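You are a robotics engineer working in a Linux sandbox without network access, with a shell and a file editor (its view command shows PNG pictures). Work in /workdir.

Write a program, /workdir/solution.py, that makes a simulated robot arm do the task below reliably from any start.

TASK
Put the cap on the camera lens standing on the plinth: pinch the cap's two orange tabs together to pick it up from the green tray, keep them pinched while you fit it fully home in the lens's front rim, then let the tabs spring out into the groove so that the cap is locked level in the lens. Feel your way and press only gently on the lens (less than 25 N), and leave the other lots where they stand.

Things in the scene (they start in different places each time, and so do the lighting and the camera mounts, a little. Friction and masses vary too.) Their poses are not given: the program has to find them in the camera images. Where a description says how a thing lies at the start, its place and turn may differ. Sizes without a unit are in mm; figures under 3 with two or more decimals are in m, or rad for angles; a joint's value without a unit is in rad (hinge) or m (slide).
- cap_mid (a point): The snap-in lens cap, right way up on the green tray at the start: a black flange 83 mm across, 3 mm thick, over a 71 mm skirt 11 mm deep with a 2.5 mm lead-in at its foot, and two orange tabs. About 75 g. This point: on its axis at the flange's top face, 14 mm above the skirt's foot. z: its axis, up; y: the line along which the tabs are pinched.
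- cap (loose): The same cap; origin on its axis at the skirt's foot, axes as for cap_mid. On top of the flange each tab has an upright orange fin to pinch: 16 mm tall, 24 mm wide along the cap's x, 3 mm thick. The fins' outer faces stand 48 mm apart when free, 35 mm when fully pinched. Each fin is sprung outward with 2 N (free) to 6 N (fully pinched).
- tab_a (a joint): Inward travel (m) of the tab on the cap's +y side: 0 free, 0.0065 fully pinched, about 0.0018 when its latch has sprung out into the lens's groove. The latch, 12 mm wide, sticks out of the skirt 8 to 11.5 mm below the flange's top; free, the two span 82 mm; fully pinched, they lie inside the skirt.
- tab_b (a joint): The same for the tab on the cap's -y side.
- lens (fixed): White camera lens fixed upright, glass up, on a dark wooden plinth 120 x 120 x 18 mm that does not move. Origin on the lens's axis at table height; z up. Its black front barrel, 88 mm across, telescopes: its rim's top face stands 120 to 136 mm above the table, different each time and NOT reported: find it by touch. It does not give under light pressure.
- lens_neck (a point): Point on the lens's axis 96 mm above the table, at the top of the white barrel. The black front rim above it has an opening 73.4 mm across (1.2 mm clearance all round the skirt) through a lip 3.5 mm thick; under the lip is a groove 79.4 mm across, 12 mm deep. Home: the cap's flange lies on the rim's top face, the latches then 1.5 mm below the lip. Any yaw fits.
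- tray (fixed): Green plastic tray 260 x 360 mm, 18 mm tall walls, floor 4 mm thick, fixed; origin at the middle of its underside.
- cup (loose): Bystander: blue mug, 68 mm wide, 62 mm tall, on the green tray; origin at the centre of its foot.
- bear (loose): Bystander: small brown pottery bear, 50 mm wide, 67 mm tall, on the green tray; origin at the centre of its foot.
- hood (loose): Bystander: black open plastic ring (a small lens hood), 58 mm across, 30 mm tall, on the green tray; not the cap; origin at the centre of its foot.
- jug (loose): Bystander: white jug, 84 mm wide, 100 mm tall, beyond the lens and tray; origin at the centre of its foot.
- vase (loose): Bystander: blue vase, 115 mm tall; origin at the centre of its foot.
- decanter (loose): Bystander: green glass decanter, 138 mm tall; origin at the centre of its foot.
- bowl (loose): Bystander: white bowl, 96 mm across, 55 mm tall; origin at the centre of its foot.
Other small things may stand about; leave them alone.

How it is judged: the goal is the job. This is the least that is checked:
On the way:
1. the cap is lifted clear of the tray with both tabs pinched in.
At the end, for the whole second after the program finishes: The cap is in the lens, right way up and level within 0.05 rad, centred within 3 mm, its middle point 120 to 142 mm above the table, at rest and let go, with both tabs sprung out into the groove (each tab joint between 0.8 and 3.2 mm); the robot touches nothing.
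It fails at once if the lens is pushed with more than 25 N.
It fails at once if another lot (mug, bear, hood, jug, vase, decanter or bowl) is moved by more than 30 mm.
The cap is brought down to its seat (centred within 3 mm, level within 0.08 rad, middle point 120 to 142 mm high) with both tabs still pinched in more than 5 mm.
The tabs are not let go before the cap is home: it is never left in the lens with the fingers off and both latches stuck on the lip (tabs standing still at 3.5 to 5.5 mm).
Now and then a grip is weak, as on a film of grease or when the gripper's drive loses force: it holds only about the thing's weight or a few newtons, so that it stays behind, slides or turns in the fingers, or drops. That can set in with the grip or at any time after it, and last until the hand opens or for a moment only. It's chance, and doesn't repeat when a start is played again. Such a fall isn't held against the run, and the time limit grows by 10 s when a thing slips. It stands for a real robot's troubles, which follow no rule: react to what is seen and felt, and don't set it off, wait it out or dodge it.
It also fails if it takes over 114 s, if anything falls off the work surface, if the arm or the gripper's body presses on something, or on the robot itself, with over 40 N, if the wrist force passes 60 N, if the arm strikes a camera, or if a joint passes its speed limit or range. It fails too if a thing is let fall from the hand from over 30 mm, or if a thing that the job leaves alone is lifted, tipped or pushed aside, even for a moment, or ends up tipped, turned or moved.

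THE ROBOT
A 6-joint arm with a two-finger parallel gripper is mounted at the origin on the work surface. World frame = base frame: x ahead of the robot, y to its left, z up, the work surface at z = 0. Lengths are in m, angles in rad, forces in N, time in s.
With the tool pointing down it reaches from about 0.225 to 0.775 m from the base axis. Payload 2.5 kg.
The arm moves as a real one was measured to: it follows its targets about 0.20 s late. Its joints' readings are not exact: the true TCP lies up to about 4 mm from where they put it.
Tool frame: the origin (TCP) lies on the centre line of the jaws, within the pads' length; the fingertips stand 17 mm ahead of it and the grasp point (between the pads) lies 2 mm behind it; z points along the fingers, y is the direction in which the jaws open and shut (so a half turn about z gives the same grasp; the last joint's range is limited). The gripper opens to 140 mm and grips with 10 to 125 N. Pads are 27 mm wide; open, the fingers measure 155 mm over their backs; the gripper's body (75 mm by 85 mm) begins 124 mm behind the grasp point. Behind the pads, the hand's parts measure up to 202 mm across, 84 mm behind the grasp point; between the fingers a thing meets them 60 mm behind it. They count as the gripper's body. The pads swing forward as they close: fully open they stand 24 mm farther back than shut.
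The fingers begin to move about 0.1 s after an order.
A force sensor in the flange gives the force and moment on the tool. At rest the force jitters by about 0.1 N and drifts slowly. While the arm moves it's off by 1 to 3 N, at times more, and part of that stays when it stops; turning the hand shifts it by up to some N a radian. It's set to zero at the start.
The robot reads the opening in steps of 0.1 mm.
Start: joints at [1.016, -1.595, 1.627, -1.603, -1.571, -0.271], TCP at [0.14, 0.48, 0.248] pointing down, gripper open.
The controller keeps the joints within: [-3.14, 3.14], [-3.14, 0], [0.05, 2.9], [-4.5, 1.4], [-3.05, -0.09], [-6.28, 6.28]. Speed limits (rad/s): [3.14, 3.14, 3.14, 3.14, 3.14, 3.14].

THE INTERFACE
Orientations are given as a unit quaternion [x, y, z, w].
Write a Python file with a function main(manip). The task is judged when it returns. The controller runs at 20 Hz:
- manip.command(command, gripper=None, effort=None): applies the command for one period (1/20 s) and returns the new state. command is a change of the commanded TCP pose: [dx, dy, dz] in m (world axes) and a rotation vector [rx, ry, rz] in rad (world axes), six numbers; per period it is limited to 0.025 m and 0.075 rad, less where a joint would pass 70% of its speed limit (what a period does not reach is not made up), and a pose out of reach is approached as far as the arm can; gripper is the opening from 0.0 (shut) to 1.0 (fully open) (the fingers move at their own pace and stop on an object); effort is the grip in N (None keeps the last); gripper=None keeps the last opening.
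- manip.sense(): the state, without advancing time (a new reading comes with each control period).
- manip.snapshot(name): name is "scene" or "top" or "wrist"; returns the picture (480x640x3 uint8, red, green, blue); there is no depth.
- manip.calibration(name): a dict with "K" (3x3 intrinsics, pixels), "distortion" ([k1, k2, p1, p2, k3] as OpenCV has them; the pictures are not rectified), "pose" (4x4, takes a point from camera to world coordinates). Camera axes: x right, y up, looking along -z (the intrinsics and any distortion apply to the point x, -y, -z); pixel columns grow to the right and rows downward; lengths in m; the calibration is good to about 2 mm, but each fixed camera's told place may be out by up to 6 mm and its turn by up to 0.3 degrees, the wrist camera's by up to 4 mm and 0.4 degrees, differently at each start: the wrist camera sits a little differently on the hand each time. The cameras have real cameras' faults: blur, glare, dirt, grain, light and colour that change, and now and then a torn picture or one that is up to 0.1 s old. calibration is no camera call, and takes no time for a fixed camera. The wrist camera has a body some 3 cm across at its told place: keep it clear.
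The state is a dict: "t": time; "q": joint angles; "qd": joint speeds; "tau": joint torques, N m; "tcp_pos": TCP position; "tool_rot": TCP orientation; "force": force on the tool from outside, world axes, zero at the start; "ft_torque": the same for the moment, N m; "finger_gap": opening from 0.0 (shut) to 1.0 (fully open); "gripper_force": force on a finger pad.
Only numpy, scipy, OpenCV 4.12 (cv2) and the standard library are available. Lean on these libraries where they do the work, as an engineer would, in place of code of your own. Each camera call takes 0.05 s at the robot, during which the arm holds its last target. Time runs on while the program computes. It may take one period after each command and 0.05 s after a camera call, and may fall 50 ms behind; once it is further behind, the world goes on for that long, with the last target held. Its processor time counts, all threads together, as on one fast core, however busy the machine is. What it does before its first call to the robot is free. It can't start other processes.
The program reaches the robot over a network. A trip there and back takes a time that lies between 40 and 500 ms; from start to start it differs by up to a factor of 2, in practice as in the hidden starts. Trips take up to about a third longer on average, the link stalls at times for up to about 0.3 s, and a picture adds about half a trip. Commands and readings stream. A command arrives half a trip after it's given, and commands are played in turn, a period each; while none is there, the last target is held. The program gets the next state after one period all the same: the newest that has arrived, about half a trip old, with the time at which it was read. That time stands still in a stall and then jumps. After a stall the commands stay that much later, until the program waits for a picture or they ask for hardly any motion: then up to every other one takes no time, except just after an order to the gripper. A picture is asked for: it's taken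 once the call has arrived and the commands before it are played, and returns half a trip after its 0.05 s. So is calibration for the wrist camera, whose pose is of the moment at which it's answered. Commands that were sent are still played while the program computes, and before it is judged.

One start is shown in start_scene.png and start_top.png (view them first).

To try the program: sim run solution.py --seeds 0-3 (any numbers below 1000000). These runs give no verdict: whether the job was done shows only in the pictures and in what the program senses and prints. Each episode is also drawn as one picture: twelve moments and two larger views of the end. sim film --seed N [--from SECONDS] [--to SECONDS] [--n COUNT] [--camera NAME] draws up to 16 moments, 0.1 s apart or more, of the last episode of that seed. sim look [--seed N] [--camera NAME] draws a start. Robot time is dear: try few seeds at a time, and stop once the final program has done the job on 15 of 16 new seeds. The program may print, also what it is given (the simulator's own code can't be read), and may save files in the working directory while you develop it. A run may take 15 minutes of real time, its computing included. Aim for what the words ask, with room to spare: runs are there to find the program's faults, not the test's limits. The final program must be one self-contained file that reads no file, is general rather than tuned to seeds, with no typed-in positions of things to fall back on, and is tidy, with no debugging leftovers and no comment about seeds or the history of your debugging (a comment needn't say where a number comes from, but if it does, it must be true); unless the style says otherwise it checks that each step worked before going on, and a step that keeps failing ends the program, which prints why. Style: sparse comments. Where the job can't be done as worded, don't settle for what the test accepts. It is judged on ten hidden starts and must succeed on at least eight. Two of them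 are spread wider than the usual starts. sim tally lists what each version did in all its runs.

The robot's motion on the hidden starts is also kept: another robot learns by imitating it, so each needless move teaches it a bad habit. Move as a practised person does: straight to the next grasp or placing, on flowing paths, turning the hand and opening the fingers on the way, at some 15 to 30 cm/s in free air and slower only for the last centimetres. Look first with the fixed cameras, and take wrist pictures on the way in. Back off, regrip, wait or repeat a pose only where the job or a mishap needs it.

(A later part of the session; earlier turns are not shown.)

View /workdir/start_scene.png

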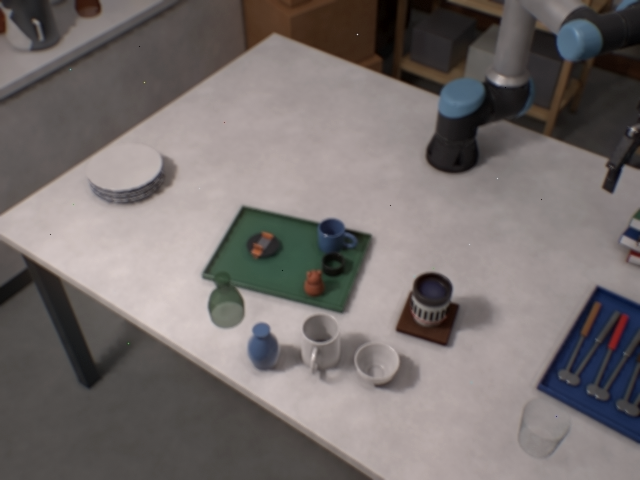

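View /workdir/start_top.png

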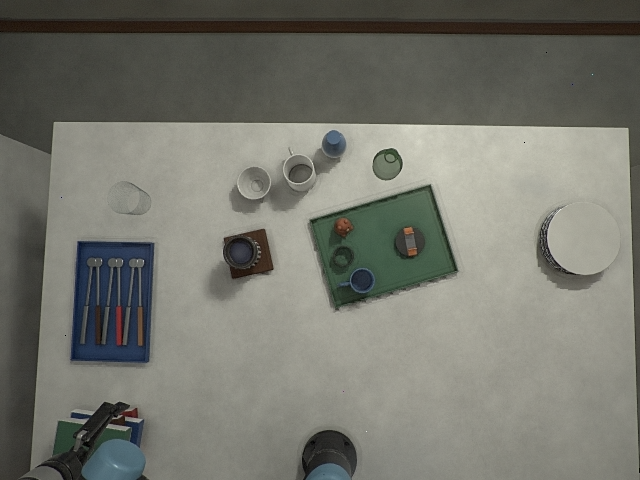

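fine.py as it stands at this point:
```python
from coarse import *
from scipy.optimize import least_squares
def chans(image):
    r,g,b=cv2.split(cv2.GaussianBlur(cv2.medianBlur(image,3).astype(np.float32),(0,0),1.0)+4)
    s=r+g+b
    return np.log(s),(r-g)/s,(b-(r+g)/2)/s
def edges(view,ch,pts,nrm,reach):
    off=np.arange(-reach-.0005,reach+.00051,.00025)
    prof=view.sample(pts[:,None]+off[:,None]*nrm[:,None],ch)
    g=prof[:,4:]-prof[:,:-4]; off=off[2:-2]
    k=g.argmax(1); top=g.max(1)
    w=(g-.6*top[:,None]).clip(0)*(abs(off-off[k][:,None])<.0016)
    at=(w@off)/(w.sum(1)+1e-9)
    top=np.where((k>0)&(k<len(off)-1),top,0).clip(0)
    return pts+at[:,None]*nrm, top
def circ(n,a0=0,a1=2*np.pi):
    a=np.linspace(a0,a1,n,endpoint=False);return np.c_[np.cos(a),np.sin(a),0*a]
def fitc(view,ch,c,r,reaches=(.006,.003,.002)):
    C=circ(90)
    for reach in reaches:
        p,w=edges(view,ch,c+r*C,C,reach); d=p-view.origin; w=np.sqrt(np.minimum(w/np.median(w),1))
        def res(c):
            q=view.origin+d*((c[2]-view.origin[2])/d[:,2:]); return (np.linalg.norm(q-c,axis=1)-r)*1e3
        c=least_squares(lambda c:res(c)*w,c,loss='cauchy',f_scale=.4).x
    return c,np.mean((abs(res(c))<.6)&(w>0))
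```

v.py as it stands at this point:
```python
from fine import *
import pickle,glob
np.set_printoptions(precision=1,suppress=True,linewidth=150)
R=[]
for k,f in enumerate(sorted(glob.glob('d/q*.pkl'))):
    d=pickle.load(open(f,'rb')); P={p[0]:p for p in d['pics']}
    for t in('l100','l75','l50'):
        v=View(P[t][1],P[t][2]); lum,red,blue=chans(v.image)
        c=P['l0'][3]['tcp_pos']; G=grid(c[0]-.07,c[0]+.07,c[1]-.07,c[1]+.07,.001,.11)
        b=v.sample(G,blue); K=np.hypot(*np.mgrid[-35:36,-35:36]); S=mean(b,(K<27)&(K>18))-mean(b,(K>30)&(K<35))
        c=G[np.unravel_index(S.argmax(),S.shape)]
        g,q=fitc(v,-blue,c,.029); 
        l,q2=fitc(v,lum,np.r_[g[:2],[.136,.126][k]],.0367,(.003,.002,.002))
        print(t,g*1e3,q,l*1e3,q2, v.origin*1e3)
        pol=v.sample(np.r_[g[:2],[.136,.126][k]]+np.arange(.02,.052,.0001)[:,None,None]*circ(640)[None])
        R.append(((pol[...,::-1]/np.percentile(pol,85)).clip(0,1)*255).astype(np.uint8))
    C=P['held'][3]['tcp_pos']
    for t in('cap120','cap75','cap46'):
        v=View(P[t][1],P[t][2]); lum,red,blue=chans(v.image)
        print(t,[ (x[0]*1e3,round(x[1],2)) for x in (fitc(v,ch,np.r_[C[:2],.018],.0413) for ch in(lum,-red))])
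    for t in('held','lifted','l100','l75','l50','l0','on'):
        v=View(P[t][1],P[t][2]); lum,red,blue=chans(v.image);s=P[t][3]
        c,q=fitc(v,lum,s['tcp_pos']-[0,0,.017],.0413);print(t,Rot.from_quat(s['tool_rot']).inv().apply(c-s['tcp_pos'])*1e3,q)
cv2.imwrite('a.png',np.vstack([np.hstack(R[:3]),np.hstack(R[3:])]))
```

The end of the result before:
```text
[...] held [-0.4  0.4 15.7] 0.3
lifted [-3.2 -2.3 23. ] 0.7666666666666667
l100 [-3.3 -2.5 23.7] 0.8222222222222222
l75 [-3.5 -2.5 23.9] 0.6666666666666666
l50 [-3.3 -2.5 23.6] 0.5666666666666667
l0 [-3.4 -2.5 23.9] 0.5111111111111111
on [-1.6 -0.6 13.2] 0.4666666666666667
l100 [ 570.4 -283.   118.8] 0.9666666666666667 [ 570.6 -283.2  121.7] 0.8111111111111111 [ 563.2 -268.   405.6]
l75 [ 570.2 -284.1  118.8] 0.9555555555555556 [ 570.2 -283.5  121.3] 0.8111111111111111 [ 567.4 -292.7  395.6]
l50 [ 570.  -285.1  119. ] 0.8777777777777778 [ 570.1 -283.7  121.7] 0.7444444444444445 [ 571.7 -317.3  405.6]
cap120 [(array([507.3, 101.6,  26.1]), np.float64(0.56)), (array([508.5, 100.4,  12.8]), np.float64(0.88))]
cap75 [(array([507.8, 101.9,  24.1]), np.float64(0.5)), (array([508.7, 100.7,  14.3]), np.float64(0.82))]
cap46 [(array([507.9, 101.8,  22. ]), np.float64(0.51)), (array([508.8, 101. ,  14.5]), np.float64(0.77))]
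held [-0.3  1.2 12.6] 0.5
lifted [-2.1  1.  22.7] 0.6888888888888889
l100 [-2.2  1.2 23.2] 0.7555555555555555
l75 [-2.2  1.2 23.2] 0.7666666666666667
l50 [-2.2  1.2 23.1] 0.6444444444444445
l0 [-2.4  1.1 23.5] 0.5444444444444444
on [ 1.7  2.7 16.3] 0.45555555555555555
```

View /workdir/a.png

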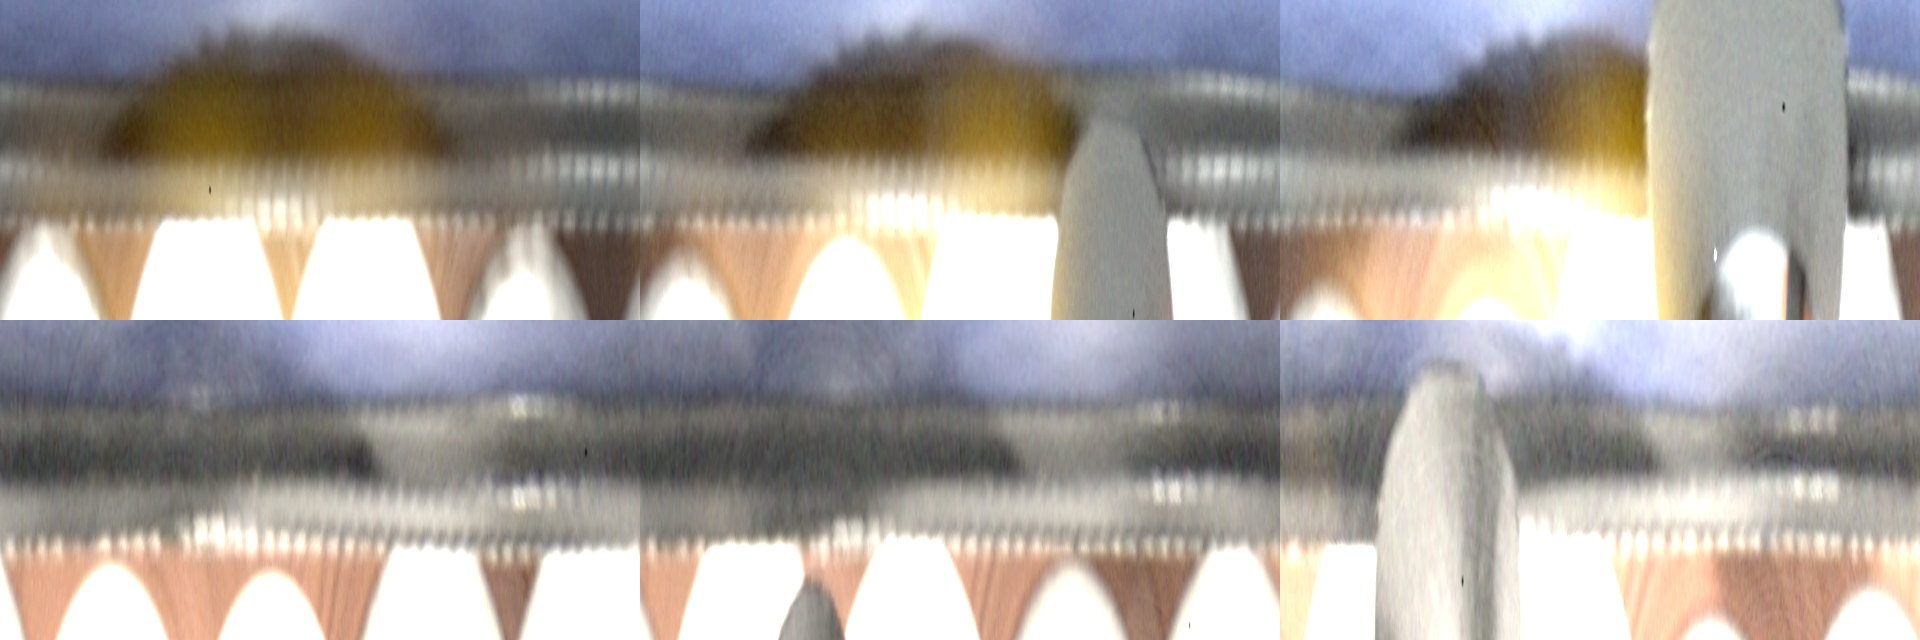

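```bash
cd /workdir; cat > v.py <<'E'
from fine import *
import pickle,glob
np.set_printoptions(precision=1,suppress=True,linewidth=170)
for k,f in enumerate(sorted(glob.glob('d/q*.pkl'))):
  d=pickle.load(open(f,'rb')); P={p[0]:p for p in d['pics']}
  for gam in(1,2.2):
    print('gamma',gam)
    def ch(im):
        r,g,b=cv2.split(cv2.GaussianBlur((cv2.medianBlur(im,3).astype(np.float32)/255)**gam,(0,0),.7)); return r+g+b,r-g,b-(r+g)/2
    for t in('l100','l75'):
        v=View(P[t][1],P[t][2]); lum,red,blue=ch(v.image)
        c=np.array([[.522,.271,.125],[.570,-.283,.12]][k])
        g,q=fitc(v,-blue,c,.029); 
        l,q2=fitc(v,lum,np.r_[g[:2],[.132,.124][k]],.0367,(.003,.002,.002))
        print(t,g*1e3,round(q,2),l*1e3,round(q2,2))
    C=P['held'][3]['tcp_pos']
    for t in('cap120','cap75','cap46'):
        v=View(P[t][1],P[t][2]); lum,red,blue=ch(v.image)
        print(t,[ (x[0]*1e3,round(x[1],2)) for x in (fitc(v,ch,np.r_[C[:2],.018],.0413) for ch in(lum,-red))])
    for t in('lifted','l100','l75','l50'):
        v=View(P[t][1],P[t][2]); lum,red,blue=ch(v.image);s=P[t][3]
        c,q=fitc(v,lum,s['tcp_pos']-[0,0,.017],.0413);print(t,Rot.from_quat(s['tool_rot']).inv().apply(c-s['tcp_pos'])*1e3,round(q,2))
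  t='l100';v=View(P[t][1],P[t][2]);s=P[t][3];R=Rot.from_quat(s['tool_rot']);c,q=fitc(v,ch(v.image)[0],s['tcp_pos']-[0,0,.017],.0413)
  G=grid(-.05,.05,-.05,.05,.000125,0); a=v.sample(c+G[::-1]@R.as_matrix().T)[...,::-1]; a=((a/np.percentile(a,90)).clip(0,1)**.7*255).astype(np.uint8)
  for i in range(0,800,80): a[i,:,2]=255;a[:,i,2]=255
  cv2.imwrite(f'a{k}.png',a)
cv2.imwrite('a.png',np.hstack([cv2.imread(f'a{k}.png') for k in(0,1)]))
E
python3 v.py
```

View /workdir/a.png

```text
gamma 1
l100 [522.2 270.2 121.8] 0.9 [521.5 270.6 131.3] 0.94
l75 [522.6 271.1 121.3] 0.86 [521.8 271.  130.3] 0.81
cap120 [(array([ 507.2, -314.1,   39.4]), np.float64(0.53)), (array([ 504.6, -322.8,   10. ]), np.float64(0.68))]
cap75 [(array([ 507.5, -315. ,   31.3]), np.float64(0.4)), (array([ 505.2, -322.7,   12.1]), np.float64(0.72))]
cap46 [(array([ 508.4, -317.8,   24.1]), np.float64(0.32)), (array([ 505.5, -322.4,   12.8]), np.float64(0.64))]
lifted [-2.9 -2.3 21.9] 0.76
l100 [-2.8 -2.4 22.3] 0.83
l75 [-3.  -2.4 22.5] 0.68
l50 [-2.9 -2.4 22.3] 0.58
gamma 2.2
l100 [522.3 270.2 117.8] 0.66 [521.4 270.6 133.8] 0.83
l75 [522.5 270.8 118.1] 0.66 [521.7 271.3 133. ] 0.7
cap120 [(array([ 507.3, -313.6,   40.9]), np.float64(0.6)), (array([ 505.5, -321.5,   14.5]), np.float64(0.5))]
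cap75 [(array([ 507.9, -314.3,   33. ]), np.float64(0.42)), (array([ 505.7, -322.1,   14.5]), np.float64(0.52))]
cap46 [(array([ 508.3, -314.8,   29.5]), np.float64(0.32)), (array([ 505.8, -321.6,   15.3]), np.float64(0.64))]
lifted [-2.6 -2.3 21.1] 0.74
l100 [-2.5 -2.3 21.4] 0.86
l75 [-2.7 -2.3 21.5] 0.68
l50 [-2.6 -2.4 21.5] 0.62
gamma 1
l100 [ 570.6 -283.1  117.3] 0.92 [ 570.5 -283.2  123.9] 0.81
l75 [ 570.3 -284.1  117.7] 0.94 [ 570.1 -283.6  123.3] 0.81
cap120 [(array([507.2, 102.6,  28.8]), np.float64(0.53)), (array([508.4, 100.5,  12.3]), np.float64(0.81))]
cap75 [(array([507.7, 102.1,  24.7]), np.float64(0.49)), (array([508.5, 100.8,  14.8]), np.float64(0.76))]
cap46 [(array([507.8, 102. ,  22.7]), np.float64(0.51)), (array([508.6, 101.2,  15.4]), np.float64(0.64))]
lifted [-1.8  1.1 21.8] 0.69
l100 [-1.7  1.3 22. ] 0.76
l75 [-1.8  1.2 22.1] 0.77
l50 [-1.8  1.2 22. ] 0.64
gamma 2.2
l100 [ 570.9 -283.4  113.9] 0.9 [ 570.4 -283.1  126.3] 0.81
l75 [ 570.6 -284.1  114.9] 0.94 [ 570.  -283.7  125.2] 0.82
cap120 [(array([503.8, 108.1,  42.8]), np.float64(0.44)), (array([508.3, 100.7,  12.2]), np.float64(0.7))]
cap75 [(array([507.3, 102.4,  26.6]), np.float64(0.44)), (array([508.5, 101.1,  14.4]), np.float64(0.64))]
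cap46 [(array([506.8, 106. ,  30.2]), np.float64(0.28)), (array([508.1, 102.1,  20.3]), np.float64(0.5))]
lifted [-1.6  1.1 21.3] 0.68
l100 [-1.4  1.3 21.2] 0.76
l75 [-1.5  1.2 21.4] 0.79
l50 [-1.6  1.2 21.4] 0.64
```

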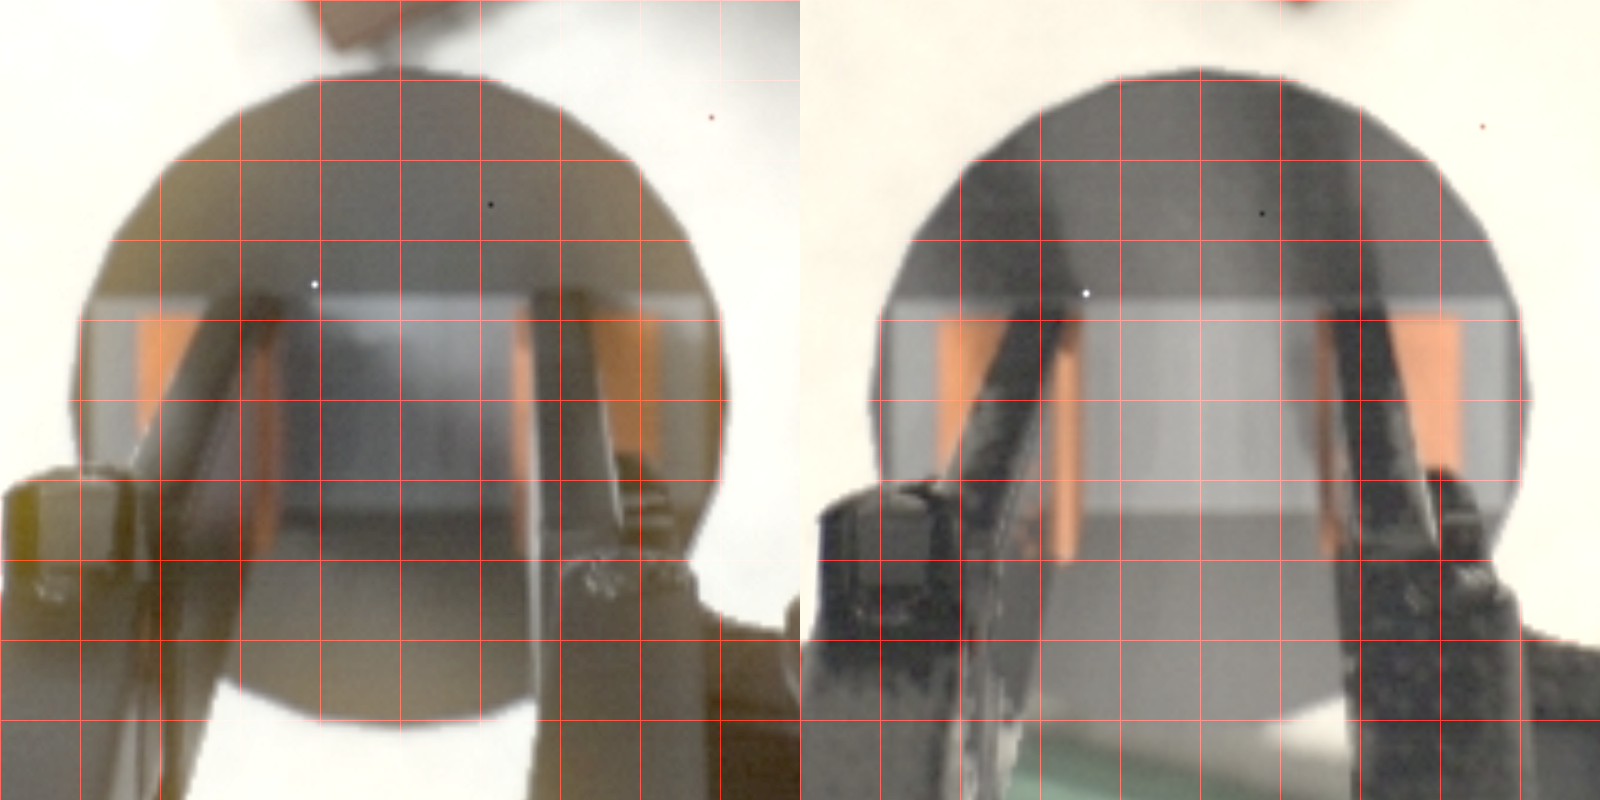

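```bash
cd /workdir; cat > solution.py <<'E'
"""Pinch the lens cap off its tray and lock it into the lens."""
import cv2
import numpy as np
from scipy.optimize import least_squares
from scipy.spatial.transform import Rotation

cv2.setNumThreads(1)

DT = 0.05
UP = np.array([0.0, 0.0, 1.0])
STROKE = 0.140

FLANGE_R, FLANGE_T, CAP_H, SKIRT_H = 0.0412, 0.003, 0.014, 0.011
TRAY_FLOOR, PLINTH_H, RIM_Z = 0.004, 0.018, 0.128
LIP_R, GLASS_R, GLASS_DEPTH = 0.0367, 0.0282, 0.015

OPEN_GAP, PINCHED_GAP, EMPTY_GAP = 0.064, 0.036, 0.024
FIRM, SOFT = 40.0, 14.0
GRASP_HEIGHT = 0.021        # TCP above the flange's top
VIEW_HEIGHT = 0.095         # the same, for a picture of the cap
CARRY_Z, CRUISE_Z = 0.190, 0.215
LENS_AHEAD = np.array([0.088, -0.010, 0.0])  # in the hand frame: under the wrist camera


class Mishap(Exception):
    """A step went wrong in a way that a new grasp may mend."""


class Failure(Exception):
    """The job cannot go on."""


def wrap(angle, period=2 * np.pi):
    return (angle + period / 2) % period - period / 2


def turn(yaw):
    return Rotation.from_euler("z", yaw).as_matrix()


def spokes(angles):
    return np.stack([np.cos(angles), np.sin(angles), np.zeros_like(angles)], -1)


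def at_height(point, z):
    return np.array([point[0], point[1], z])


# ---------------------------------------------------------------- vision

class View:
    """A picture that can be read at points in space."""

    def __init__(self, image, calibration, pose):
        self.rgb = cv2.medianBlur(image, 3).astype(np.float32)
        self.K = np.asarray(calibration["K"], float)
        self.distortion = np.asarray(calibration["distortion"], float)
        self.axes, self.origin = pose[:3, :3] * [1, -1, -1], pose[:3, 3]

    def sample(self, points):
        """Colours at a 2-D array of points."""
        p = ((points - self.origin) @ self.axes).astype(np.float32)
        x, y = p[..., 0] / p[..., 2], p[..., 1] / p[..., 2]
        k1, k2, p1, p2, k3 = self.distortion
        r2 = x * x + y * y
        gain = 1 + r2 * (k1 + r2 * (k2 + r2 * k3))
        u = (x * gain + 2 * p1 * x * y + p2 * (r2 + 2 * x * x)) * self.K[0, 0] + self.K[0, 2]
        v = (y * gain + 2 * p2 * x * y + p1 * (r2 + 2 * y * y)) * self.K[1, 1] + self.K[1, 2]
        return cv2.remap(self.rgb, u.astype(np.float32), v.astype(np.float32),
                         cv2.INTER_LINEAR, borderMode=cv2.BORDER_REPLICATE)

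    def cast(self, points, on, normal=UP):
        """Slide points along their rays onto a plane."""
        rays = points - self.origin
        return self.origin + rays * ((on - self.origin) @ normal / (rays @ normal))[..., None]


class Plan:
    """A level patch of a view, as maps of log brightness, redness and blueness."""

    def __init__(self, view, centre, half, step, blur):
        x, y = np.meshgrid(*(np.arange(-h, h, step) for h in half), indexing="ij")
        self.points, self.step = np.dstack([x, y, 0 * x]) + centre, step
        r, g, b = cv2.split(cv2.GaussianBlur(np.log(view.sample(self.points) + 12), (0, 0), blur / step))
        self.light, self.red, self.blue = (r + g + b) / 3, r - g, b - (r + g) / 2
        self.orange = self.red - self.blue / 2

    def shifted(self, layer, offset):
        move = np.float32([[1, 0, -offset[1] / self.step], [0, 1, -offset[0] / self.step]])
        return cv2.warpAffine(layer, move, layer.shape[::-1], borderMode=cv2.BORDER_REPLICATE)

    def ring(self, layer, radius):
        return np.array([self.shifted(layer, radius * d) for d in spokes(np.arange(12) * np.pi / 6)])

    def peak(self, score):
        index = np.unravel_index(score.argmax(), score.shape)
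        return score[index], self.points[index]


def spot_cap(view, centre, half):
    """Score, place and yaw of the best pair of orange tabs with a pale strip between."""
    plan = Plan(view, centre + 0.003 * UP, half, 0.003, 0.004)
    found = []
    for yaw in np.arange(18) * np.pi / 18:
        def read(layer, spots, axes=turn(yaw)[:2, :2]):
            return np.array([plan.shifted(layer, axes @ s) for s in spots])
        tabs = read(plan.orange, [(0, 0.03), (0, -0.03)]).min(0)
        rest = read(plan.orange, [(0, 0)] + [(x, y) for x in (-0.027, 0.027) for y in (-0.022, 0, 0.022)]).max(0)
        strip = (read(plan.light, [(0, 0.009), (0, -0.009)]).min(0)
                 - read(plan.light, [(0.027, 0), (-0.027, 0)]).max(0))
        score, place = plan.peak(np.cbrt((tabs - rest).clip(0) ** 2 * strip.clip(0, 0.4)))
        found.append((score, at_height(place, centre[2]), yaw))
    return max(found, key=lambda f: f[0])


def spot_lens(view, centre, half):
    """Score and place of the best dark rim with blue glass over a brown plinth."""
    low = Plan(view, at_height(centre, PLINTH_H), half, 0.003, 0.0045)
    high = Plan(view, at_height(centre, RIM_Z - GLASS_DEPTH / 2), half, 0.003, 0.0045)
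    table = low.ring(low.light, 0.098)
    plinth = np.sort(table - low.ring(low.light, 0.054), 0)[2:8].mean(0)
    brown = np.median(low.ring(low.red, 0.054) - low.ring(low.red, 0.098), 0) + 0.02
    glass = cv2.GaussianBlur(high.blue, (0, 0), 3) - np.median(low.ring(low.blue, 0.054), 0)
    rim = np.median(table, 0) - np.sort(high.ring(high.light, 0.037), 0)[-3]
    score, place = low.peak(np.cbrt(plinth.clip(0) * brown.clip(0) * glass.clip(0, 0.6) * rim.clip(0)))
    return score, at_height(place, RIM_Z)


def brighter(before, after):
    return (after - before).sum(-1)


def less_blue(before, after):
    def blue(c):
        return (2 * c[..., 2] - c[..., 0] - c[..., 1]) / (c.sum(-1) + 12)
    return blue(before) - blue(after)


def less_orange(before, after):
    return (before - after) @ np.float32([1, -0.3, -0.7])


def different(before, after):
    change = after - before
    grey = change.mean(-1, keepdims=True)
    return np.sqrt((grey ** 2).sum(-1) + 2 * ((change - grey) ** 2).sum(-1))


def find_edges(view, points, normals, reach, contrast):
    """The strongest edge within reach of each point along its normal, and a weight for it."""
    offsets = np.arange(-reach - 0.0005, reach + 0.0006, 0.00025)
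    colours = view.sample(points[:, None] + offsets[:, None] * normals[:, None])
    colours = cv2.GaussianBlur(colours, (9, 1), 1.6)
    slope, offsets = contrast(colours[:, :-4], colours[:, 4:]), offsets[2:-2]
    best, top = slope.argmax(1), slope.max(1)
    hump = (slope - 0.6 * top[:, None]).clip(0) * (abs(offsets - offsets[best, None]) < 0.0016)
    where = hump @ offsets / (hump.sum(1) + 1e-9)
    top = top.clip(0) * ((best > 0) & (best < len(offsets) - 1))
    return points + where[:, None] * normals, np.sqrt(np.minimum(top / (np.median(top) + 1e-9), 1))


def robust_fit(misfit, start, weights):
    """Parameters that minimise a misfit in metres, and the share of points that agree."""
    best = least_squares(lambda p: 1000 * misfit(p) * weights, start, loss="cauchy",
                         f_scale=0.4, x_scale="jac", max_nfev=12).x
    return best, np.mean((abs(misfit(best)) < 0.0007) & (weights > 0.3))


def fit_circle(view, centre, radius, contrast, reaches):
    """Centre of a level circle; its height follows from its apparent size."""
    normals = spokes(np.arange(90) * np.pi / 45)
    for reach in reaches:
        edge, weights = find_edges(view, centre + radius * normals, normals, reach, contrast)
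        centre, share = robust_fit(lambda c: np.linalg.norm(view.cast(edge, c) - c, axis=1) - radius,
                                   centre, weights)
    return centre, share


def measure_rim(view, guess):
    """Middle of the lens's front rim, or None."""
    plan = Plan(view, guess - GLASS_DEPTH * UP, (0.07, 0.07), 0.001, 0.0015)
    _, glass = plan.peak((plan.ring(plan.blue, GLASS_R - 0.004) - plan.ring(plan.blue, GLASS_R + 0.004)).mean(0))
    glass, glass_share = fit_circle(view, glass, GLASS_R, less_blue, (0.005, 0.003, 0.002))
    above_glass = glass + GLASS_DEPTH * UP
    lip, lip_share = fit_circle(view, above_glass, LIP_R, brighter, (0.003, 0.002, 0.002))
    DBG("rim", above_glass, glass_share, lip, lip_share)
    agree = np.linalg.norm((lip - above_glass)[:2]) < 0.002 and abs(lip[2] - above_glass[2]) < 0.007
    if agree and min(glass_share, lip_share) > 0.4:
        return (lip + above_glass) / 2
    return above_glass if glass_share > 0.7 else None


def measure_tabs(view, centre, yaw):
    """Place and yaw of a resting cap, from the centroids of its tabs."""
    plan = Plan(view, centre + 0.003 * UP, (0.055, 0.055), 0.001, 0.001)
    for _ in range(3):
        local = (plan.points - centre) @ turn(yaw)
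        middles = []
        for side in (1, -1):
            inside = (abs(local[..., 0]) < 0.02) & (abs(local[..., 1] - side * 0.03) < 0.015)
            low, high = np.percentile(plan.orange[inside], (30, 90))
            weight = ((plan.orange[inside] - low) / (high - low + 1e-6) * 4 - 1).clip(1e-6, 1)
            middles.append(np.average(plan.points[inside], 0, weight))
        across = middles[0] - middles[1]
        centre, yaw = at_height(np.mean(middles, 0), centre[2]), np.arctan2(-across[0], across[1])
    return centre, yaw


def measure_span(view, centre, yaw):
    """Distance between the tabs' outer ends."""
    ends = []
    for side in (1, -1):
        outward = np.tile(side * turn(yaw)[:, 1], (9, 1))
        line = centre + 0.002 * UP + 0.037 * outward + np.outer(np.linspace(-0.003, 0.007, 9), turn(yaw)[:, 0])
        edge, _ = find_edges(view, line, outward, 0.007, less_orange)
        ends.append(np.median((edge - centre) @ outward[0]))
    return sum(ends)


def measure_held_cap(view):
    """Middle point and pitch of the held cap, in a view given in the hand frame, or None."""
    # Only the arcs of the flange that the fingers leave in sight.
    normals = spokes(np.radians(np.r_[-96:97:3, 166:195:2].astype(float)))

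    def outline(pitch):
        axes = Rotation.from_euler("y", pitch).as_matrix()
        near_side = normals[:, 0] > 0.5
        return (FLANGE_R * normals - np.outer(near_side, FLANGE_T * UP)) @ axes.T, normals @ axes.T, axes[:, 2]

    places = np.mgrid[-12:13:1.5, -6:7:1.5, -34:-13:4].reshape(3, -1).T / 1000
    guesses = []
    for pitch in np.linspace(-0.3, 0.3, 5):
        points, outward, _ = (part[::3] for part in outline(pitch))
        inner, outer = (view.sample(places[:, None] + points + s * outward) for s in (-0.001, 0.001))
        score = np.sqrt(different(inner, outer)).mean(1)
        guesses.append((score.max(), np.r_[places[score.argmax()], pitch]))
    pose = max(guesses, key=lambda g: g[0])[1]

    for reach in (0.003, 0.002, 0.002):
        points, outward, _ = outline(pose[3])
        edge, weights = find_edges(view, pose[:3] + points, outward, reach, different)

        def misfit(p):
            points, outward, axis = outline(p[3])
            rays = edge - view.origin
            hits = view.origin + rays * ((p[:3] + points - view.origin) @ axis / (rays @ axis))[:, None]
            return np.sum((hits - p[:3] - points) * outward, 1)
        pose, share = robust_fit(misfit, pose, weights)
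    DBG("held", pose, share)
    return (pose[:3], pose[3]) if share > 0.6 else None


# ---------------------------------------------------------------- motion

def rounded(corners, radius):
    """Dense points along a polyline with its corners blended."""
    points = [corners[0]]
    for a, b, c in zip(corners, corners[1:], corners[2:]):
        enter, leave = (b + (p - b) * min(radius / (np.linalg.norm(p - b) + 1e-9), 1) for p in (a, c))
        points += [(1 - u) ** 2 * enter + 2 * u * (1 - u) * b + u * u * leave for u in np.linspace(0, 1, 20)]
    return np.array(points + [corners[-1]])


class Arm:
    """The hand always points down. The hand frame sits at the TCP, x towards the camera, z up."""

    def __init__(self, manip):
        self.manip = manip
        self.calibration = {name: manip.calibration(name) for name in ("top", "scene", "wrist")}
        self.state = manip.sense()
        self.target, self.yaw = self.position, np.arctan2(*self.hand()[1::-1, 0])
        self.mount = np.linalg.inv(self.hand()) @ self.calibration["wrist"]["pose"]
        self.opening, self.effort, self.holding = None, FIRM, False

    @property
    def position(self):
        return np.array(self.state["tcp_pos"])

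    @property
    def gap(self):
        return self.state["finger_gap"] * STROKE

    def hand(self):
        pose = np.eye(4)
        pose[:3, :3] = Rotation.from_quat(self.state["tool_rot"]).as_matrix() * [1, -1, -1]
        pose[:3, 3] = self.position
        return pose

    def fingers(self, gap, effort=FIRM):
        self.opening, self.effort, self.holding = gap / STROKE, effort, self.holding and gap == 0

    def step(self, target, yaw=None):
        yaw = self.yaw if yaw is None else yaw
        self.state = self.manip.command([*(target - self.target), 0, 0, yaw - self.yaw], self.opening, self.effort)
        self.target, self.yaw = np.array(target), yaw

    def check_grip(self):
        if self.holding and self.gap < EMPTY_GAP:
            self.holding = False
            raise Mishap("the cap slipped out of the fingers")

    def hold(self, seconds):
        for _ in range(round(seconds / DT)):
            self.step(self.target)

    def wait(self, done, timeout):
        """Hold still until a condition is met; tells whether it was."""
        for _ in range(round(timeout / DT)):
            if done():
                return True
            self.step(self.target)
        return done()

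    def settle(self):
        self.wait(lambda: np.linalg.norm(self.position - self.target) < 0.0003, 1.5)

    def move(self, *corners, yaw=None, speed=0.27, blend=0.075, turn_from=0.0):
        """One smooth stroke through the corners, turning after the first turn_from metres."""
        path = rounded([self.target, *corners], blend)
        along = np.r_[0, np.cumsum(np.linalg.norm(np.diff(path, axis=0), axis=1))]
        length, start_yaw = along[-1], self.yaw
        swing = 0.0 if yaw is None else yaw - start_yaw
        speed = min(speed, 0.8 * max(length - turn_from, 1e-3) / (abs(swing) + 1e-9))
        ramp = max(0.3, min(speed / 0.5, np.sqrt(length / 0.5)))
        ticks = np.arange(1, int(np.ceil((max(length / speed, ramp) + ramp) / DT)) + 1)
        pace = np.sin(np.pi / 2 * np.minimum(np.minimum(ticks, ticks[::-1]) * DT / ramp, 1)) ** 2
        for done in np.cumsum(pace) / pace.sum() * length:
            u = np.clip((done - turn_from) / max(length - turn_from, 1e-9), 0, 1)
            u = (u + u * u * (3 - 2 * u)) / 2
            before = self.target
            self.step(np.array([np.interp(done, along, axis) for axis in path.T]), start_yaw + swing * u)
            if self.holding and self.gap < EMPTY_GAP:
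                stride = self.target - before
                for share in (0.8, 0.6, 0.4, 0.2):
                    self.step(self.target + share * stride)
                self.check_grip()

    def look(self, name):
        """A view in world coordinates."""
        image = self.manip.snapshot(name)
        self.state = self.manip.sense()
        calibration = self.calibration[name]
        pose = self.hand() @ self.mount if name == "wrist" else np.asarray(calibration["pose"])
        return View(image, calibration, pose)

    def steady_look(self):
        """A wrist view taken once the arm has caught up with its target."""
        self.hold(0.3)
        view = self.look("wrist")
        if np.linalg.norm(self.position - self.target) > 0.0008:
            self.settle()
            view = self.look("wrist")
        return view

    def tare(self):
        readings = []
        for _ in range(4):
            self.step(self.target)
            readings.append(self.state["force"])
        return np.mean(readings, 0)

    def feel_down(self, floor, zero, press=7.0, patience=0.6, yielding=False):
        """Go down until the hand rests on something with about `press` N; False if it gets to `floor`.

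        The target never leads the measured TCP by more than the arm's stiffness allows,
        so the force stays bounded however late the readings come.
        """
        stiffness = 4600 / np.sum(self.target[:2] ** 2)
        pressed = []
        for _ in range(round(25 / DT)):
            force, z = self.state["force"] - zero, self.position[2]
            touching = force[2] > 2.0
            lead = (press + 1.5 if touching else 16.0) / stiffness
            target = self.target.copy()
            target[2] += np.clip(z - lead - target[2], -0.0002, 0.0002)
            sideways = np.linalg.norm(force[:2])
            if yielding and sideways > 1.2:
                target[:2] += force[:2] / sideways * min(sideways - 0.8, 5) * 0.00025 * DT
            self.step(target)
            self.check_grip()
            if z < floor:
                return False
            pressed = pressed + [(self.state["t"], z)] if touching else []
            recent = [h for t, h in pressed if t > self.state["t"] - patience]
            if len(pressed) > len(recent) and np.ptp(recent) < 0.0001:
                return True
        raise Mishap("the hand did not come to rest")


# ---------------------------------------------------------------- the job

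TABLE_MIDDLE, TABLE_HALF = np.array([0.47, 0.0, 0.0]), (0.36, 0.62)


class Job:
    def __init__(self, manip):
        self.arm = Arm(manip)
        self.cap = self.cap_yaw = self.rim = self.spare_place = None

    def survey(self):
        on_tray = TABLE_MIDDLE + (TRAY_FLOOR + CAP_H) * UP
        for name in ("top", "top", "scene", "top"):
            view = self.arm.look(name)
            if self.cap is None:
                score, place, yaw = spot_cap(view, on_tray, TABLE_HALF)
                if score > 0.22:
                    self.cap, self.cap_yaw = place, yaw
            if self.rim is None and name == "top":
                score, place = spot_lens(view, TABLE_MIDDLE, TABLE_HALF)
                if score > 0.09:
                    self.rim = place
            if self.cap is not None and self.rim is not None:
                return
        raise Failure("cannot find the " + ("cap" if self.cap is None else "lens"))

    def lens_yaw(self, yaw, start):
        """The nearest yaw at which the camera leads on the way from start to the lens."""
        way = self.rim - start
        error = wrap(np.arctan2(way[1], way[0]) - yaw)
        return yaw + error - np.clip(error, -0.5, 0.5)

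    def grasp_yaw(self):
        """Of the equal grasps, the one that needs least turning and keeps the last joint in range."""
        arm = self.arm

        def cost(yaw):
            last = self.lens_yaw(yaw, self.cap)
            wound = max(abs(arm.state["q"][5] - (y - arm.yaw)) for y in (yaw, last))
            return abs(yaw - arm.yaw) + 1.2 * abs(last - yaw) + 10 * max(wound - 4.0, 0)
        nearest = arm.yaw + wrap(self.cap_yaw - arm.yaw, np.pi)
        return min((nearest + k * np.pi for k in (-1, 0, 1)), key=cost)

    def approach(self):
        """Bring the hand over the cap and measure it from there."""
        arm = self.arm
        arm.fingers(OPEN_GAP)
        above = self.cap + VIEW_HEIGHT * UP
        arm.move(at_height(above, max(CRUISE_Z, above[2])), above, yaw=self.grasp_yaw(), blend=0.1)
        for _ in range(3):
            view = arm.steady_look()
            score, place, yaw = spot_cap(view, self.cap, (0.08, 0.08))
            if score > 0.18:
                self.cap, yaw = measure_tabs(view, place, yaw)
                self.cap_yaw = arm.yaw + wrap(yaw - arm.yaw, np.pi)
                DBG("cap", score, self.cap, self.cap_yaw - arm.yaw, measure_span(view, self.cap, yaw))
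                return view
        raise Mishap("the cap is not under the hand")

    def pinch(self):
        arm = self.arm
        for _ in range(3):
            arm.fingers(0)
            if arm.wait(lambda: arm.gap < PINCHED_GAP, 1.5):
                arm.hold(0.1)
                arm.holding = True
                return arm.check_grip()
            arm.fingers(OPEN_GAP)
            arm.wait(lambda: arm.gap > OPEN_GAP - 0.004, 1.5)
        raise Mishap("the tabs do not go in")

    def pick(self):
        arm = self.arm
        self.approach()
        grasp = self.cap + GRASP_HEIGHT * UP
        arm.move(grasp + 0.03 * UP, grasp, yaw=self.cap_yaw, speed=0.15, blend=0.025)
        arm.hold(0.15)
        self.pinch()

    def carry(self):
        """Take the cap up to the lens; gives the TCP's place with the cap home."""
        arm = self.arm
        yaw = self.lens_yaw(arm.yaw, arm.target)
        stand = at_height(self.rim - turn(yaw) @ LENS_AHEAD, CARRY_Z)
        arm.move(at_height(arm.target, CARRY_Z), stand, yaw=yaw, turn_from=0.04)
        for _ in range(4):
            view = arm.steady_look()
            arm.check_grip()
            rim = measure_rim(view, self.rim)
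            hand = arm.hand()
            view.axes, view.origin = arm.mount[:3, :3] * [1, -1, -1], arm.mount[:3, 3]
            held = measure_held_cap(view)
            if rim is not None and held is not None:
                self.rim = rim
                return rim + FLANGE_T * UP - hand[:3, :3] @ held[0]
        raise Mishap("cannot make out the cap and the rim")

    def seat(self, home):
        arm = self.arm
        entry = home + (SKIRT_H + 0.004) * UP
        arm.move(at_height(entry, max(arm.target[2], entry[2] + 0.015)), entry, speed=0.15, blend=0.015)
        arm.settle()
        zero = arm.tare()
        arm.feel_down(home[2] - 0.012, zero, yielding=True)
        DBG("seat", home, arm.position, arm.state["force"] - zero)
        HOOK(self, home, zero)
        arm.fingers(0, SOFT)
        arm.feel_down(home[2] - 0.012, zero, yielding=True)
        DBG("soft", arm.position, arm.state["force"] - zero, arm.gap)

    def release(self):
        arm = self.arm
        for gap in np.arange(0.035, 0.0485, 0.001):
            arm.fingers(gap, SOFT)
            arm.step(arm.target)
        arm.fingers(OPEN_GAP)
        arm.wait(lambda: arm.gap > 0.052, 1.5)
        cap = arm.position - GRASP_HEIGHT * UP
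        arm.move(arm.target + (VIEW_HEIGHT - GRASP_HEIGHT) * UP, speed=0.2)
        view = arm.steady_look()
        cap, yaw = measure_tabs(view, self.rim + FLANGE_T * UP, arm.yaw)
        DBG("end", cap - self.rim, yaw - arm.yaw, measure_span(view, cap, yaw))

    def run(self):
        self.survey()
        self.pick()
        self.seat(self.carry())
        self.release()


def main(manip):
    try:
        Job(manip).run()
    except (Failure, Mishap) as reason:
        print("stopped:", reason)
E
cat > tail.py <<'E'

import pickle, time, os
np.set_printoptions(precision=2, suppress=True, linewidth=170)
REC = {'log': [], 'pics': [], 'dbg': []}
def DBG(tag, *a):
    REC['dbg'].append((tag, REC['log'][-1][3]['t'] if REC['log'] else 0, a))
    print('%5.1f' % REC['dbg'][-1][1], tag, *[x * (1 if np.abs(x).max() > 1.0 else 1000) if isinstance(x, np.ndarray) else round(float(x), 4) for x in a])
class Spy:
    def __init__(s, m): s.m = m
    def sense(s): return s.m.sense()
    def calibration(s, n): c = s.m.calibration(n); REC[n] = c; REC['s0'] = s.m.sense(); return c
    def snapshot(s, n):
        im = s.m.snapshot(n); REC['pics'].append((n, im, s.m.sense())); return im
    def command(s, c, g=None, e=None):
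        g, e = FAULT(s, g, e)
        st = s.m.command(c, g, e); REC['log'].append((np.array(c), g, e, st)); return st
def FAULT(s, g, e): return g, e
def HOOK(job, home, zero): pass
_main = main
def main(m):
    try: _main(Spy(m))
    finally: pickle.dump(REC, open('d/r%d.pkl' % int(time.time() * 1000), 'wb'))
E
cat > hook_centre.py <<'E'
def HOOK(job, home, zero):
    arm = job.arm; seat = arm.target.copy(); p0 = arm.position
    mid = at_height(seat, p0[2] + .002); arm.move(mid); arm.settle(); A = turn(arm.yaw)
    for ax in (0, 1, 0):
        ends = []; z = arm.tare()
        for sg in (1, -1):
            d = sg * A[:, ax]; H = []
            for i in range(90):
                arm.step(arm.target + d * .0001)
                f = -(arm.state['force'] - z) @ d; H.append(((arm.position - mid) @ d, f))
                if f > 2.0: break
            e = [h[0] for h in H if h[1] < .7][-1]
            arm.hold(.7); f = -(arm.state['force'] - z) @ d
            ends.append(e); DBG('side', ax, sg, e * 1e3, f, f / ((arm.target - mid) @ d - e) / 1e3)
            arm.move(mid); arm.settle()
        mid = mid + A[:, ax] * (ends[0] - ends[1]) / 2; arm.move(mid); arm.settle()
    DBG('TRUE', A.T @ (at_height(mid, p0[2]) - home))
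E
cat solution.py tail.py hook_centre.py | sed 's/for ax in (0, 1, 0)/for ax in (0, 1)/' > dev.py
cat > v.py <<'E'
exec(open('dev.py').read())
import glob
for k,f in enumerate(sorted(glob.glob('d/q*.pkl'))):
  d=pickle.load(open(f,'rb')); P={p[0]:p for p in d['pics']}
  for t in('l100','l75','lifted','l50'):
    _,im,c,s=P[t]; H=np.eye(4);H[:3,:3]=Rotation.from_quat(s['tool_rot']).as_matrix()*[1,-1,-1];H[:3,3]=s['tcp_pos']
    t0=time.time()
    if t!='lifted':measure_rim(View(im,c,c['pose']),at_height(P['l0'][3]['tcp_pos'],RIM_Z))
    t1=time.time();measure_held_cap(View(im,c,np.linalg.inv(H)@c['pose']));print(t,t1-t0,time.time()-t1)
  for t in('cap120','cap75'):
    _,im,c,s=P[t];v=View(im,c,c['pose']);sc,p,y=spot_cap(v,at_height(s['tcp_pos'],.018),(.08,.08));p,y=measure_tabs(v,p,y);DBG(t,sc,p,y,measure_span(v,p,y)); DBG('circ',*fit_circle(v,p,FLANGE_R,different,(.004,.003,.002)))
E
python3 v.py
```

```text
  0.0 rim [522.51 270.18 146.02] 0.9778 [521.55 270.59 131.37] 0.9778
  0.0 held [ -3.02   2.34 -21.74 -14.72] 1.0
l100 0.01887345314025879 0.024768590927124023
  0.0 rim [522.8  271.94 146.02] 0.9667 [519.86 270.4  147.97] 0.4444
  0.0 held [ -3.06   2.36 -21.79 -15.79] 0.875
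l75 0.024152517318725586 0.021996259689331055
  0.0 held [ -3.04   2.24 -21.2  -20.43] 0.975
lifted 4.76837158203125e-07 0.025913238525390625
  0.0 rim [522.93 273.93 145.45] 0.7 [520.55 272.4  152.93] 0.3889
  0.0 held [ -2.86   2.38 -22.07   0.42] 0.95
l50 0.022861003875732422 0.02254033088684082
  0.0 cap120 0.5537 [ 505.15 -321.25   18.  ] 1.4107 0.078
  0.0 circ [ 505.26 -322.04   12.64] 0.6667
  0.0 cap75 0.5444 [ 505.23 -321.6    18.  ] 1.4091 0.0778
  0.0 circ [ 505.32 -322.38   13.19] 0.6778
  0.0 rim [ 570.28 -282.57  141.54] 0.9667 [ 572.2  -279.99  141.63] 0.4444
  0.0 held [ -1.81  -1.31 -19.42 105.09] 0.9125
l100 0.0223543643951416 0.022242307662963867
  0.0 rim [ 570.13 -284.34  141.64] 0.9667 [ 568.08 -281.46  143.92] 0.5333
  0.0 held [ -1.92  -1.26 -21.51 -13.8 ] 1.0
l75 0.01830744743347168 0.019530534744262695
  0.0 held [ -1.99  -1.11 -21.11 -16.46] 0.9
lifted 2.384185791015625e-07 0.025251150131225586
  0.0 rim [ 570.11 -285.98  140.97] 0.8444 [ 568.21 -283.74  143.9 ] 0.5111
  0.0 held [ -1.87  -1.26 -21.38 -12.86] 0.95
l50 0.022972583770751953 0.023200511932373047
  0.0 cap120 0.3748 [508.2  101.05  18.  ] 2.2972 0.0794
  0.0 circ [508.3  100.57  11.67] 0.8667
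  0.0 cap75 0.3274 [508.91 100.52  18.  ] 2.3065 0.0796
  0.0 circ [507.88 101.69  23.25] 0.5667
```

```bash
cd /workdir; python3 - <<'E'
s=open('solution.py').read()
s=s.replace("0.0367, 0.0282, 0.015","0.0367, 0.0305, 0.020")
a=s.index("def measure_held_cap");b=s.index("# ---------------------------------------------------------------- motion")
s=s[:a]+'''def held_outline():
    """Points and normals of the cap's edges that the fingers leave in sight."""
    radial = spokes(np.radians(np.r_[-96:97:3, 166:195:2].astype(float)))
    flange = FLANGE_R * radial - np.outer(radial[:, 0] > 0.5, FLANGE_T * UP)
    strip = np.array([(x, y, 0) for x in (-STRIP_HALF, STRIP_HALF) for y in np.linspace(-0.009, 0.009, 9)])
    return np.r_[flange, strip], np.r_[radial, np.sign(strip) * [1, 0, 0]]


def measure_held_cap(view):
    """Middle point and pitch of the held cap, in a view given in the hand frame, or None."""
    points, normals = held_outline()
    places = np.mgrid[-12:13:1.5, -6:7:1.5, -34:-13:3].reshape(3, -1).T / 1000

    def pitched(pitch):
        c, s = np.cos(pitch), np.sin(pitch)
        back = np.array([[c, 0, -s], [0, 1, 0], [s, 0, c]])
        return points @ back, normals @ back, back[2]

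    def fit(pitch):
        spots, outward, _ = pitched(pitch)
        inner, outer = (view.sample(places[:, None] + (spots + s * outward)[::3]) for s in (-0.001, 0.001))
        pose = np.r_[places[np.sqrt(different(inner, outer)).sum(1).argmax()], pitch]
        for reach in (0.003, 0.002):
            spots, outward, _ = pitched(pose[3])
            edge, weights = find_edges(view, pose[:3] + spots, outward, reach, different)
            rays = edge - view.origin

            def misfit(p):
                spots, outward, axis = pitched(p[3])
                spots = spots + p[:3] - view.origin
                return np.sum((rays * (spots @ axis / (rays @ axis))[:, None] - spots) * outward, 1)
            pose, share = robust_fit(misfit, pose, weights)
        return pose, share

    pose, share = fit(0.0)
    if share < 0.85 or abs(pose[3]) > 0.04:
        fits = [(pose, share)] + [fit(pitch) for pitch in (-0.3, -0.15, 0.15, 0.3)]
        pose, share = max(fits, key=lambda f: f[1] - 0.2 * abs(f[0][3]))
    DBG("held", pose, share)
    return (pose[:3], pose[3]) if share > 0.6 else None


'''+s[b:]
s=s.replace("TRAY_FLOOR, PLINTH_H, RIM_Z =","STRIP_HALF = 0.0135\nTRAY_FLOOR, PLINTH_H, RIM_Z =")
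open('solution.py','w').write(s)
E
cat solution.py tail.py hook_centre.py | sed 's/for ax in (0, 1, 0)/for ax in (0, 1)/' > dev.py; python3 v.py; sim run dev.py --seeds 11,16,32
```

```text
  0.0 rim [521.73 270.39 128.61] 0.9778 [521.54 270.6  131.37] 0.9778
  0.0 held [ -3.01   2.33 -21.64 -16.73] 1.0
l100 0.021569490432739258 0.013216018676757812
  0.0 rim [521.99 270.23 129.36] 0.9222 [521.85 271.05 130.27] 0.8444
  0.0 held [ -3.06   2.35 -21.71 -18.02] 0.8878
l75 0.01840806007385254 0.010490179061889648
  0.0 held [ -3.06   2.25 -21.32 -19.35] 0.9694
lifted 4.76837158203125e-07 0.011801481246948242
  0.0 rim [522.1  270.33 127.86] 0.7333 [522.08 271.16 131.21] 0.6444
  0.0 held [ -2.89   2.36 -21.66 -11.08] 0.9796
l50 0.020560741424560547 0.011067390441894531
  0.0 cap120 0.5537 [ 505.15 -321.25   18.  ] 1.4107 0.078
  0.0 circ [ 505.26 -322.04   12.64] 0.6667
  0.0 cap75 0.5444 [ 505.23 -321.6    18.  ] 1.4091 0.0778
  0.0 circ [ 505.32 -322.38   13.19] 0.6778
  0.0 rim [ 570.87 -283.73  123.71] 0.9222 [ 570.5  -283.17  124.  ] 0.8556
  0.0 held [ -1.85  -1.32 -20.56  -6.62] 0.8776
l100 0.02152228355407715 0.012149572372436523
  0.0 rim [ 570.34 -283.66  124.68] 0.9667 [ 570.08 -283.57  123.42] 0.8889
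  0.0 held [ -1.89  -1.28 -21.08 -22.2 ] 1.0
l75 0.01831960678100586 0.011513471603393555
  0.0 held [ -2.01  -1.11 -21.42 -12.33] 0.9184
lifted 4.76837158203125e-07 0.012277364730834961
  0.0 rim [ 569.98 -283.41  122.95] 0.8111 [ 570.07 -283.91  123.48] 0.7556
  0.0 held [ -1.88  -1.3  -20.78 -27.4 ] 0.9694
l50 0.020386695861816406 0.01206517219543457
  0.0 cap120 0.3748 [508.2  101.05  18.  ] 2.2972 0.0794
  0.0 circ [508.3  100.57  11.67] 0.8667
  0.0 cap75 0.3274 [508.91 100.52  18.  ] 2.3065 0.0796
  0.0 circ [507.88 101.69  23.25] 0.5667
seed 11: ran (60.11 s, 0.23 s of it while the program computed)
  peaks (forces smoothed over 0.04 s; joint_speed as a share of its limit): {'wrist_N': 25.06, 'joint_speed': 0.22}
  printed:
      5.0 cap 0.563 [428.4   53.59  18.  ] 0.0308 0.0772
     10.0 rim [ 389.86 -296.95  121.28] 0.9444 [ 390.1  -296.64  119.87] 0.9889
     10.0 held [ -3.39  -2.39 -29.6  -14.8 ] 0.9796
     24.1 seat [ 393.52 -298.98  153.17] [ 393.65 -298.53  156.51] [0.86 2.36 0.19]
     27.8 side 0.0 1.0 1.0235 9.2502 4.4546
     32.7 side 0.0 -1.0 3.6426 5.7529 2.5484
     38.9 side 1.0 1.0 3.3562 7.4447 3.83
     42.8 side 1.0 -1.0 1.572 7.2271 3.2438
     45.3 TRUE [-1.74  1.11  3.34]
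     55.1 soft [ 393.97 -297.08  148.5 ] [-1.2   1.07  7.24] 0.0308
     57.7 end [0.07 1.6  3.  ] -0.0118 0.0751
seed 16: ran (51.47 s, 0.24 s of it while the program computed)
  peaks (forces smoothed over 0.04 s; joint_speed as a share of its limit): {'wrist_N': 17.83, 'joint_speed': 0.31}
  printed:
      5.8 cap 0.3516 [ 527.12 -322.57   18.  ] 0.0134 0.0786
     11.4 rim [557.27 174.44 120.61] 1.0 [557.18 174.42 119.67] 0.9444
     11.4 held [ -0.39   0.08 -25.79 -22.2 ] 1.0
     26.8 seat [557.23 174.82 148.93] [557.44 174.78 146.57] [-2.15 -0.39  8.77]
     30.1 side 0.0 1.0 -0.0217 7.5033 3.3773
     33.9 side 0.0 -1.0 0.3269 7.5747 2.0622
     37.7 side 1.0 1.0 0.1866 7.8615 3.9045
     41.4 side 1.0 -1.0 1.0882 8.7086 3.9374
     43.7 TRUE [-0.22 -0.16 -2.35]
     46.5 soft [557.64 174.68 146.58] [-2.41 -0.26  8.57] 0.0307
     49.0 end [0.27 0.45 3.  ] 0.0079 0.0753
seed 32: ran (44.24 s, 0.23 s of it while the program computed)
  peaks (forces smoothed over 0.04 s; joint_speed as a share of its limit): {'wrist_N': 20.03, 'joint_speed': 0.44}
  printed:
      4.7 cap 0.5914 [500.38 -74.31  18.  ] 0.0258 0.0791
      9.4 rim [622.56 247.3  132.47] 0.8667 [622.8  247.12 131.46] 0.9111
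      9.4 held [ -0.49   0.4  -26.43 -13.88] 0.9796
     21.8 seat [623.02 247.75 161.39] [623.22 247.33 156.48] [-2.49 -0.54  8.54]
     24.9 side 0.0 1.0 0.0513 6.6838 3.6153
     28.5 side 0.0 -1.0 0.1933 6.8869 1.8091
     32.6 side 1.0 1.0 0.4564 6.7661 3.4813
     35.6 side 1.0 -1.0 0.5289 7.1432 3.8176
     37.4 TRUE [-0.45  0.23 -4.92]
     39.6 soft [623.08 247.3  156.49] [-1.36 -0.15  8.5 ] 0.0307
     42.0 end [-0.79 -0.38  3.  ] -0.0023 0.0753
seed 11 drawn, picture: /workdir/pics/film_7_11.png
seed 16 drawn, picture: /workdir/pics/film_7_16.png
seed 32 drawn, picture: /workdir/pics/film_7_32.png
3 run
```

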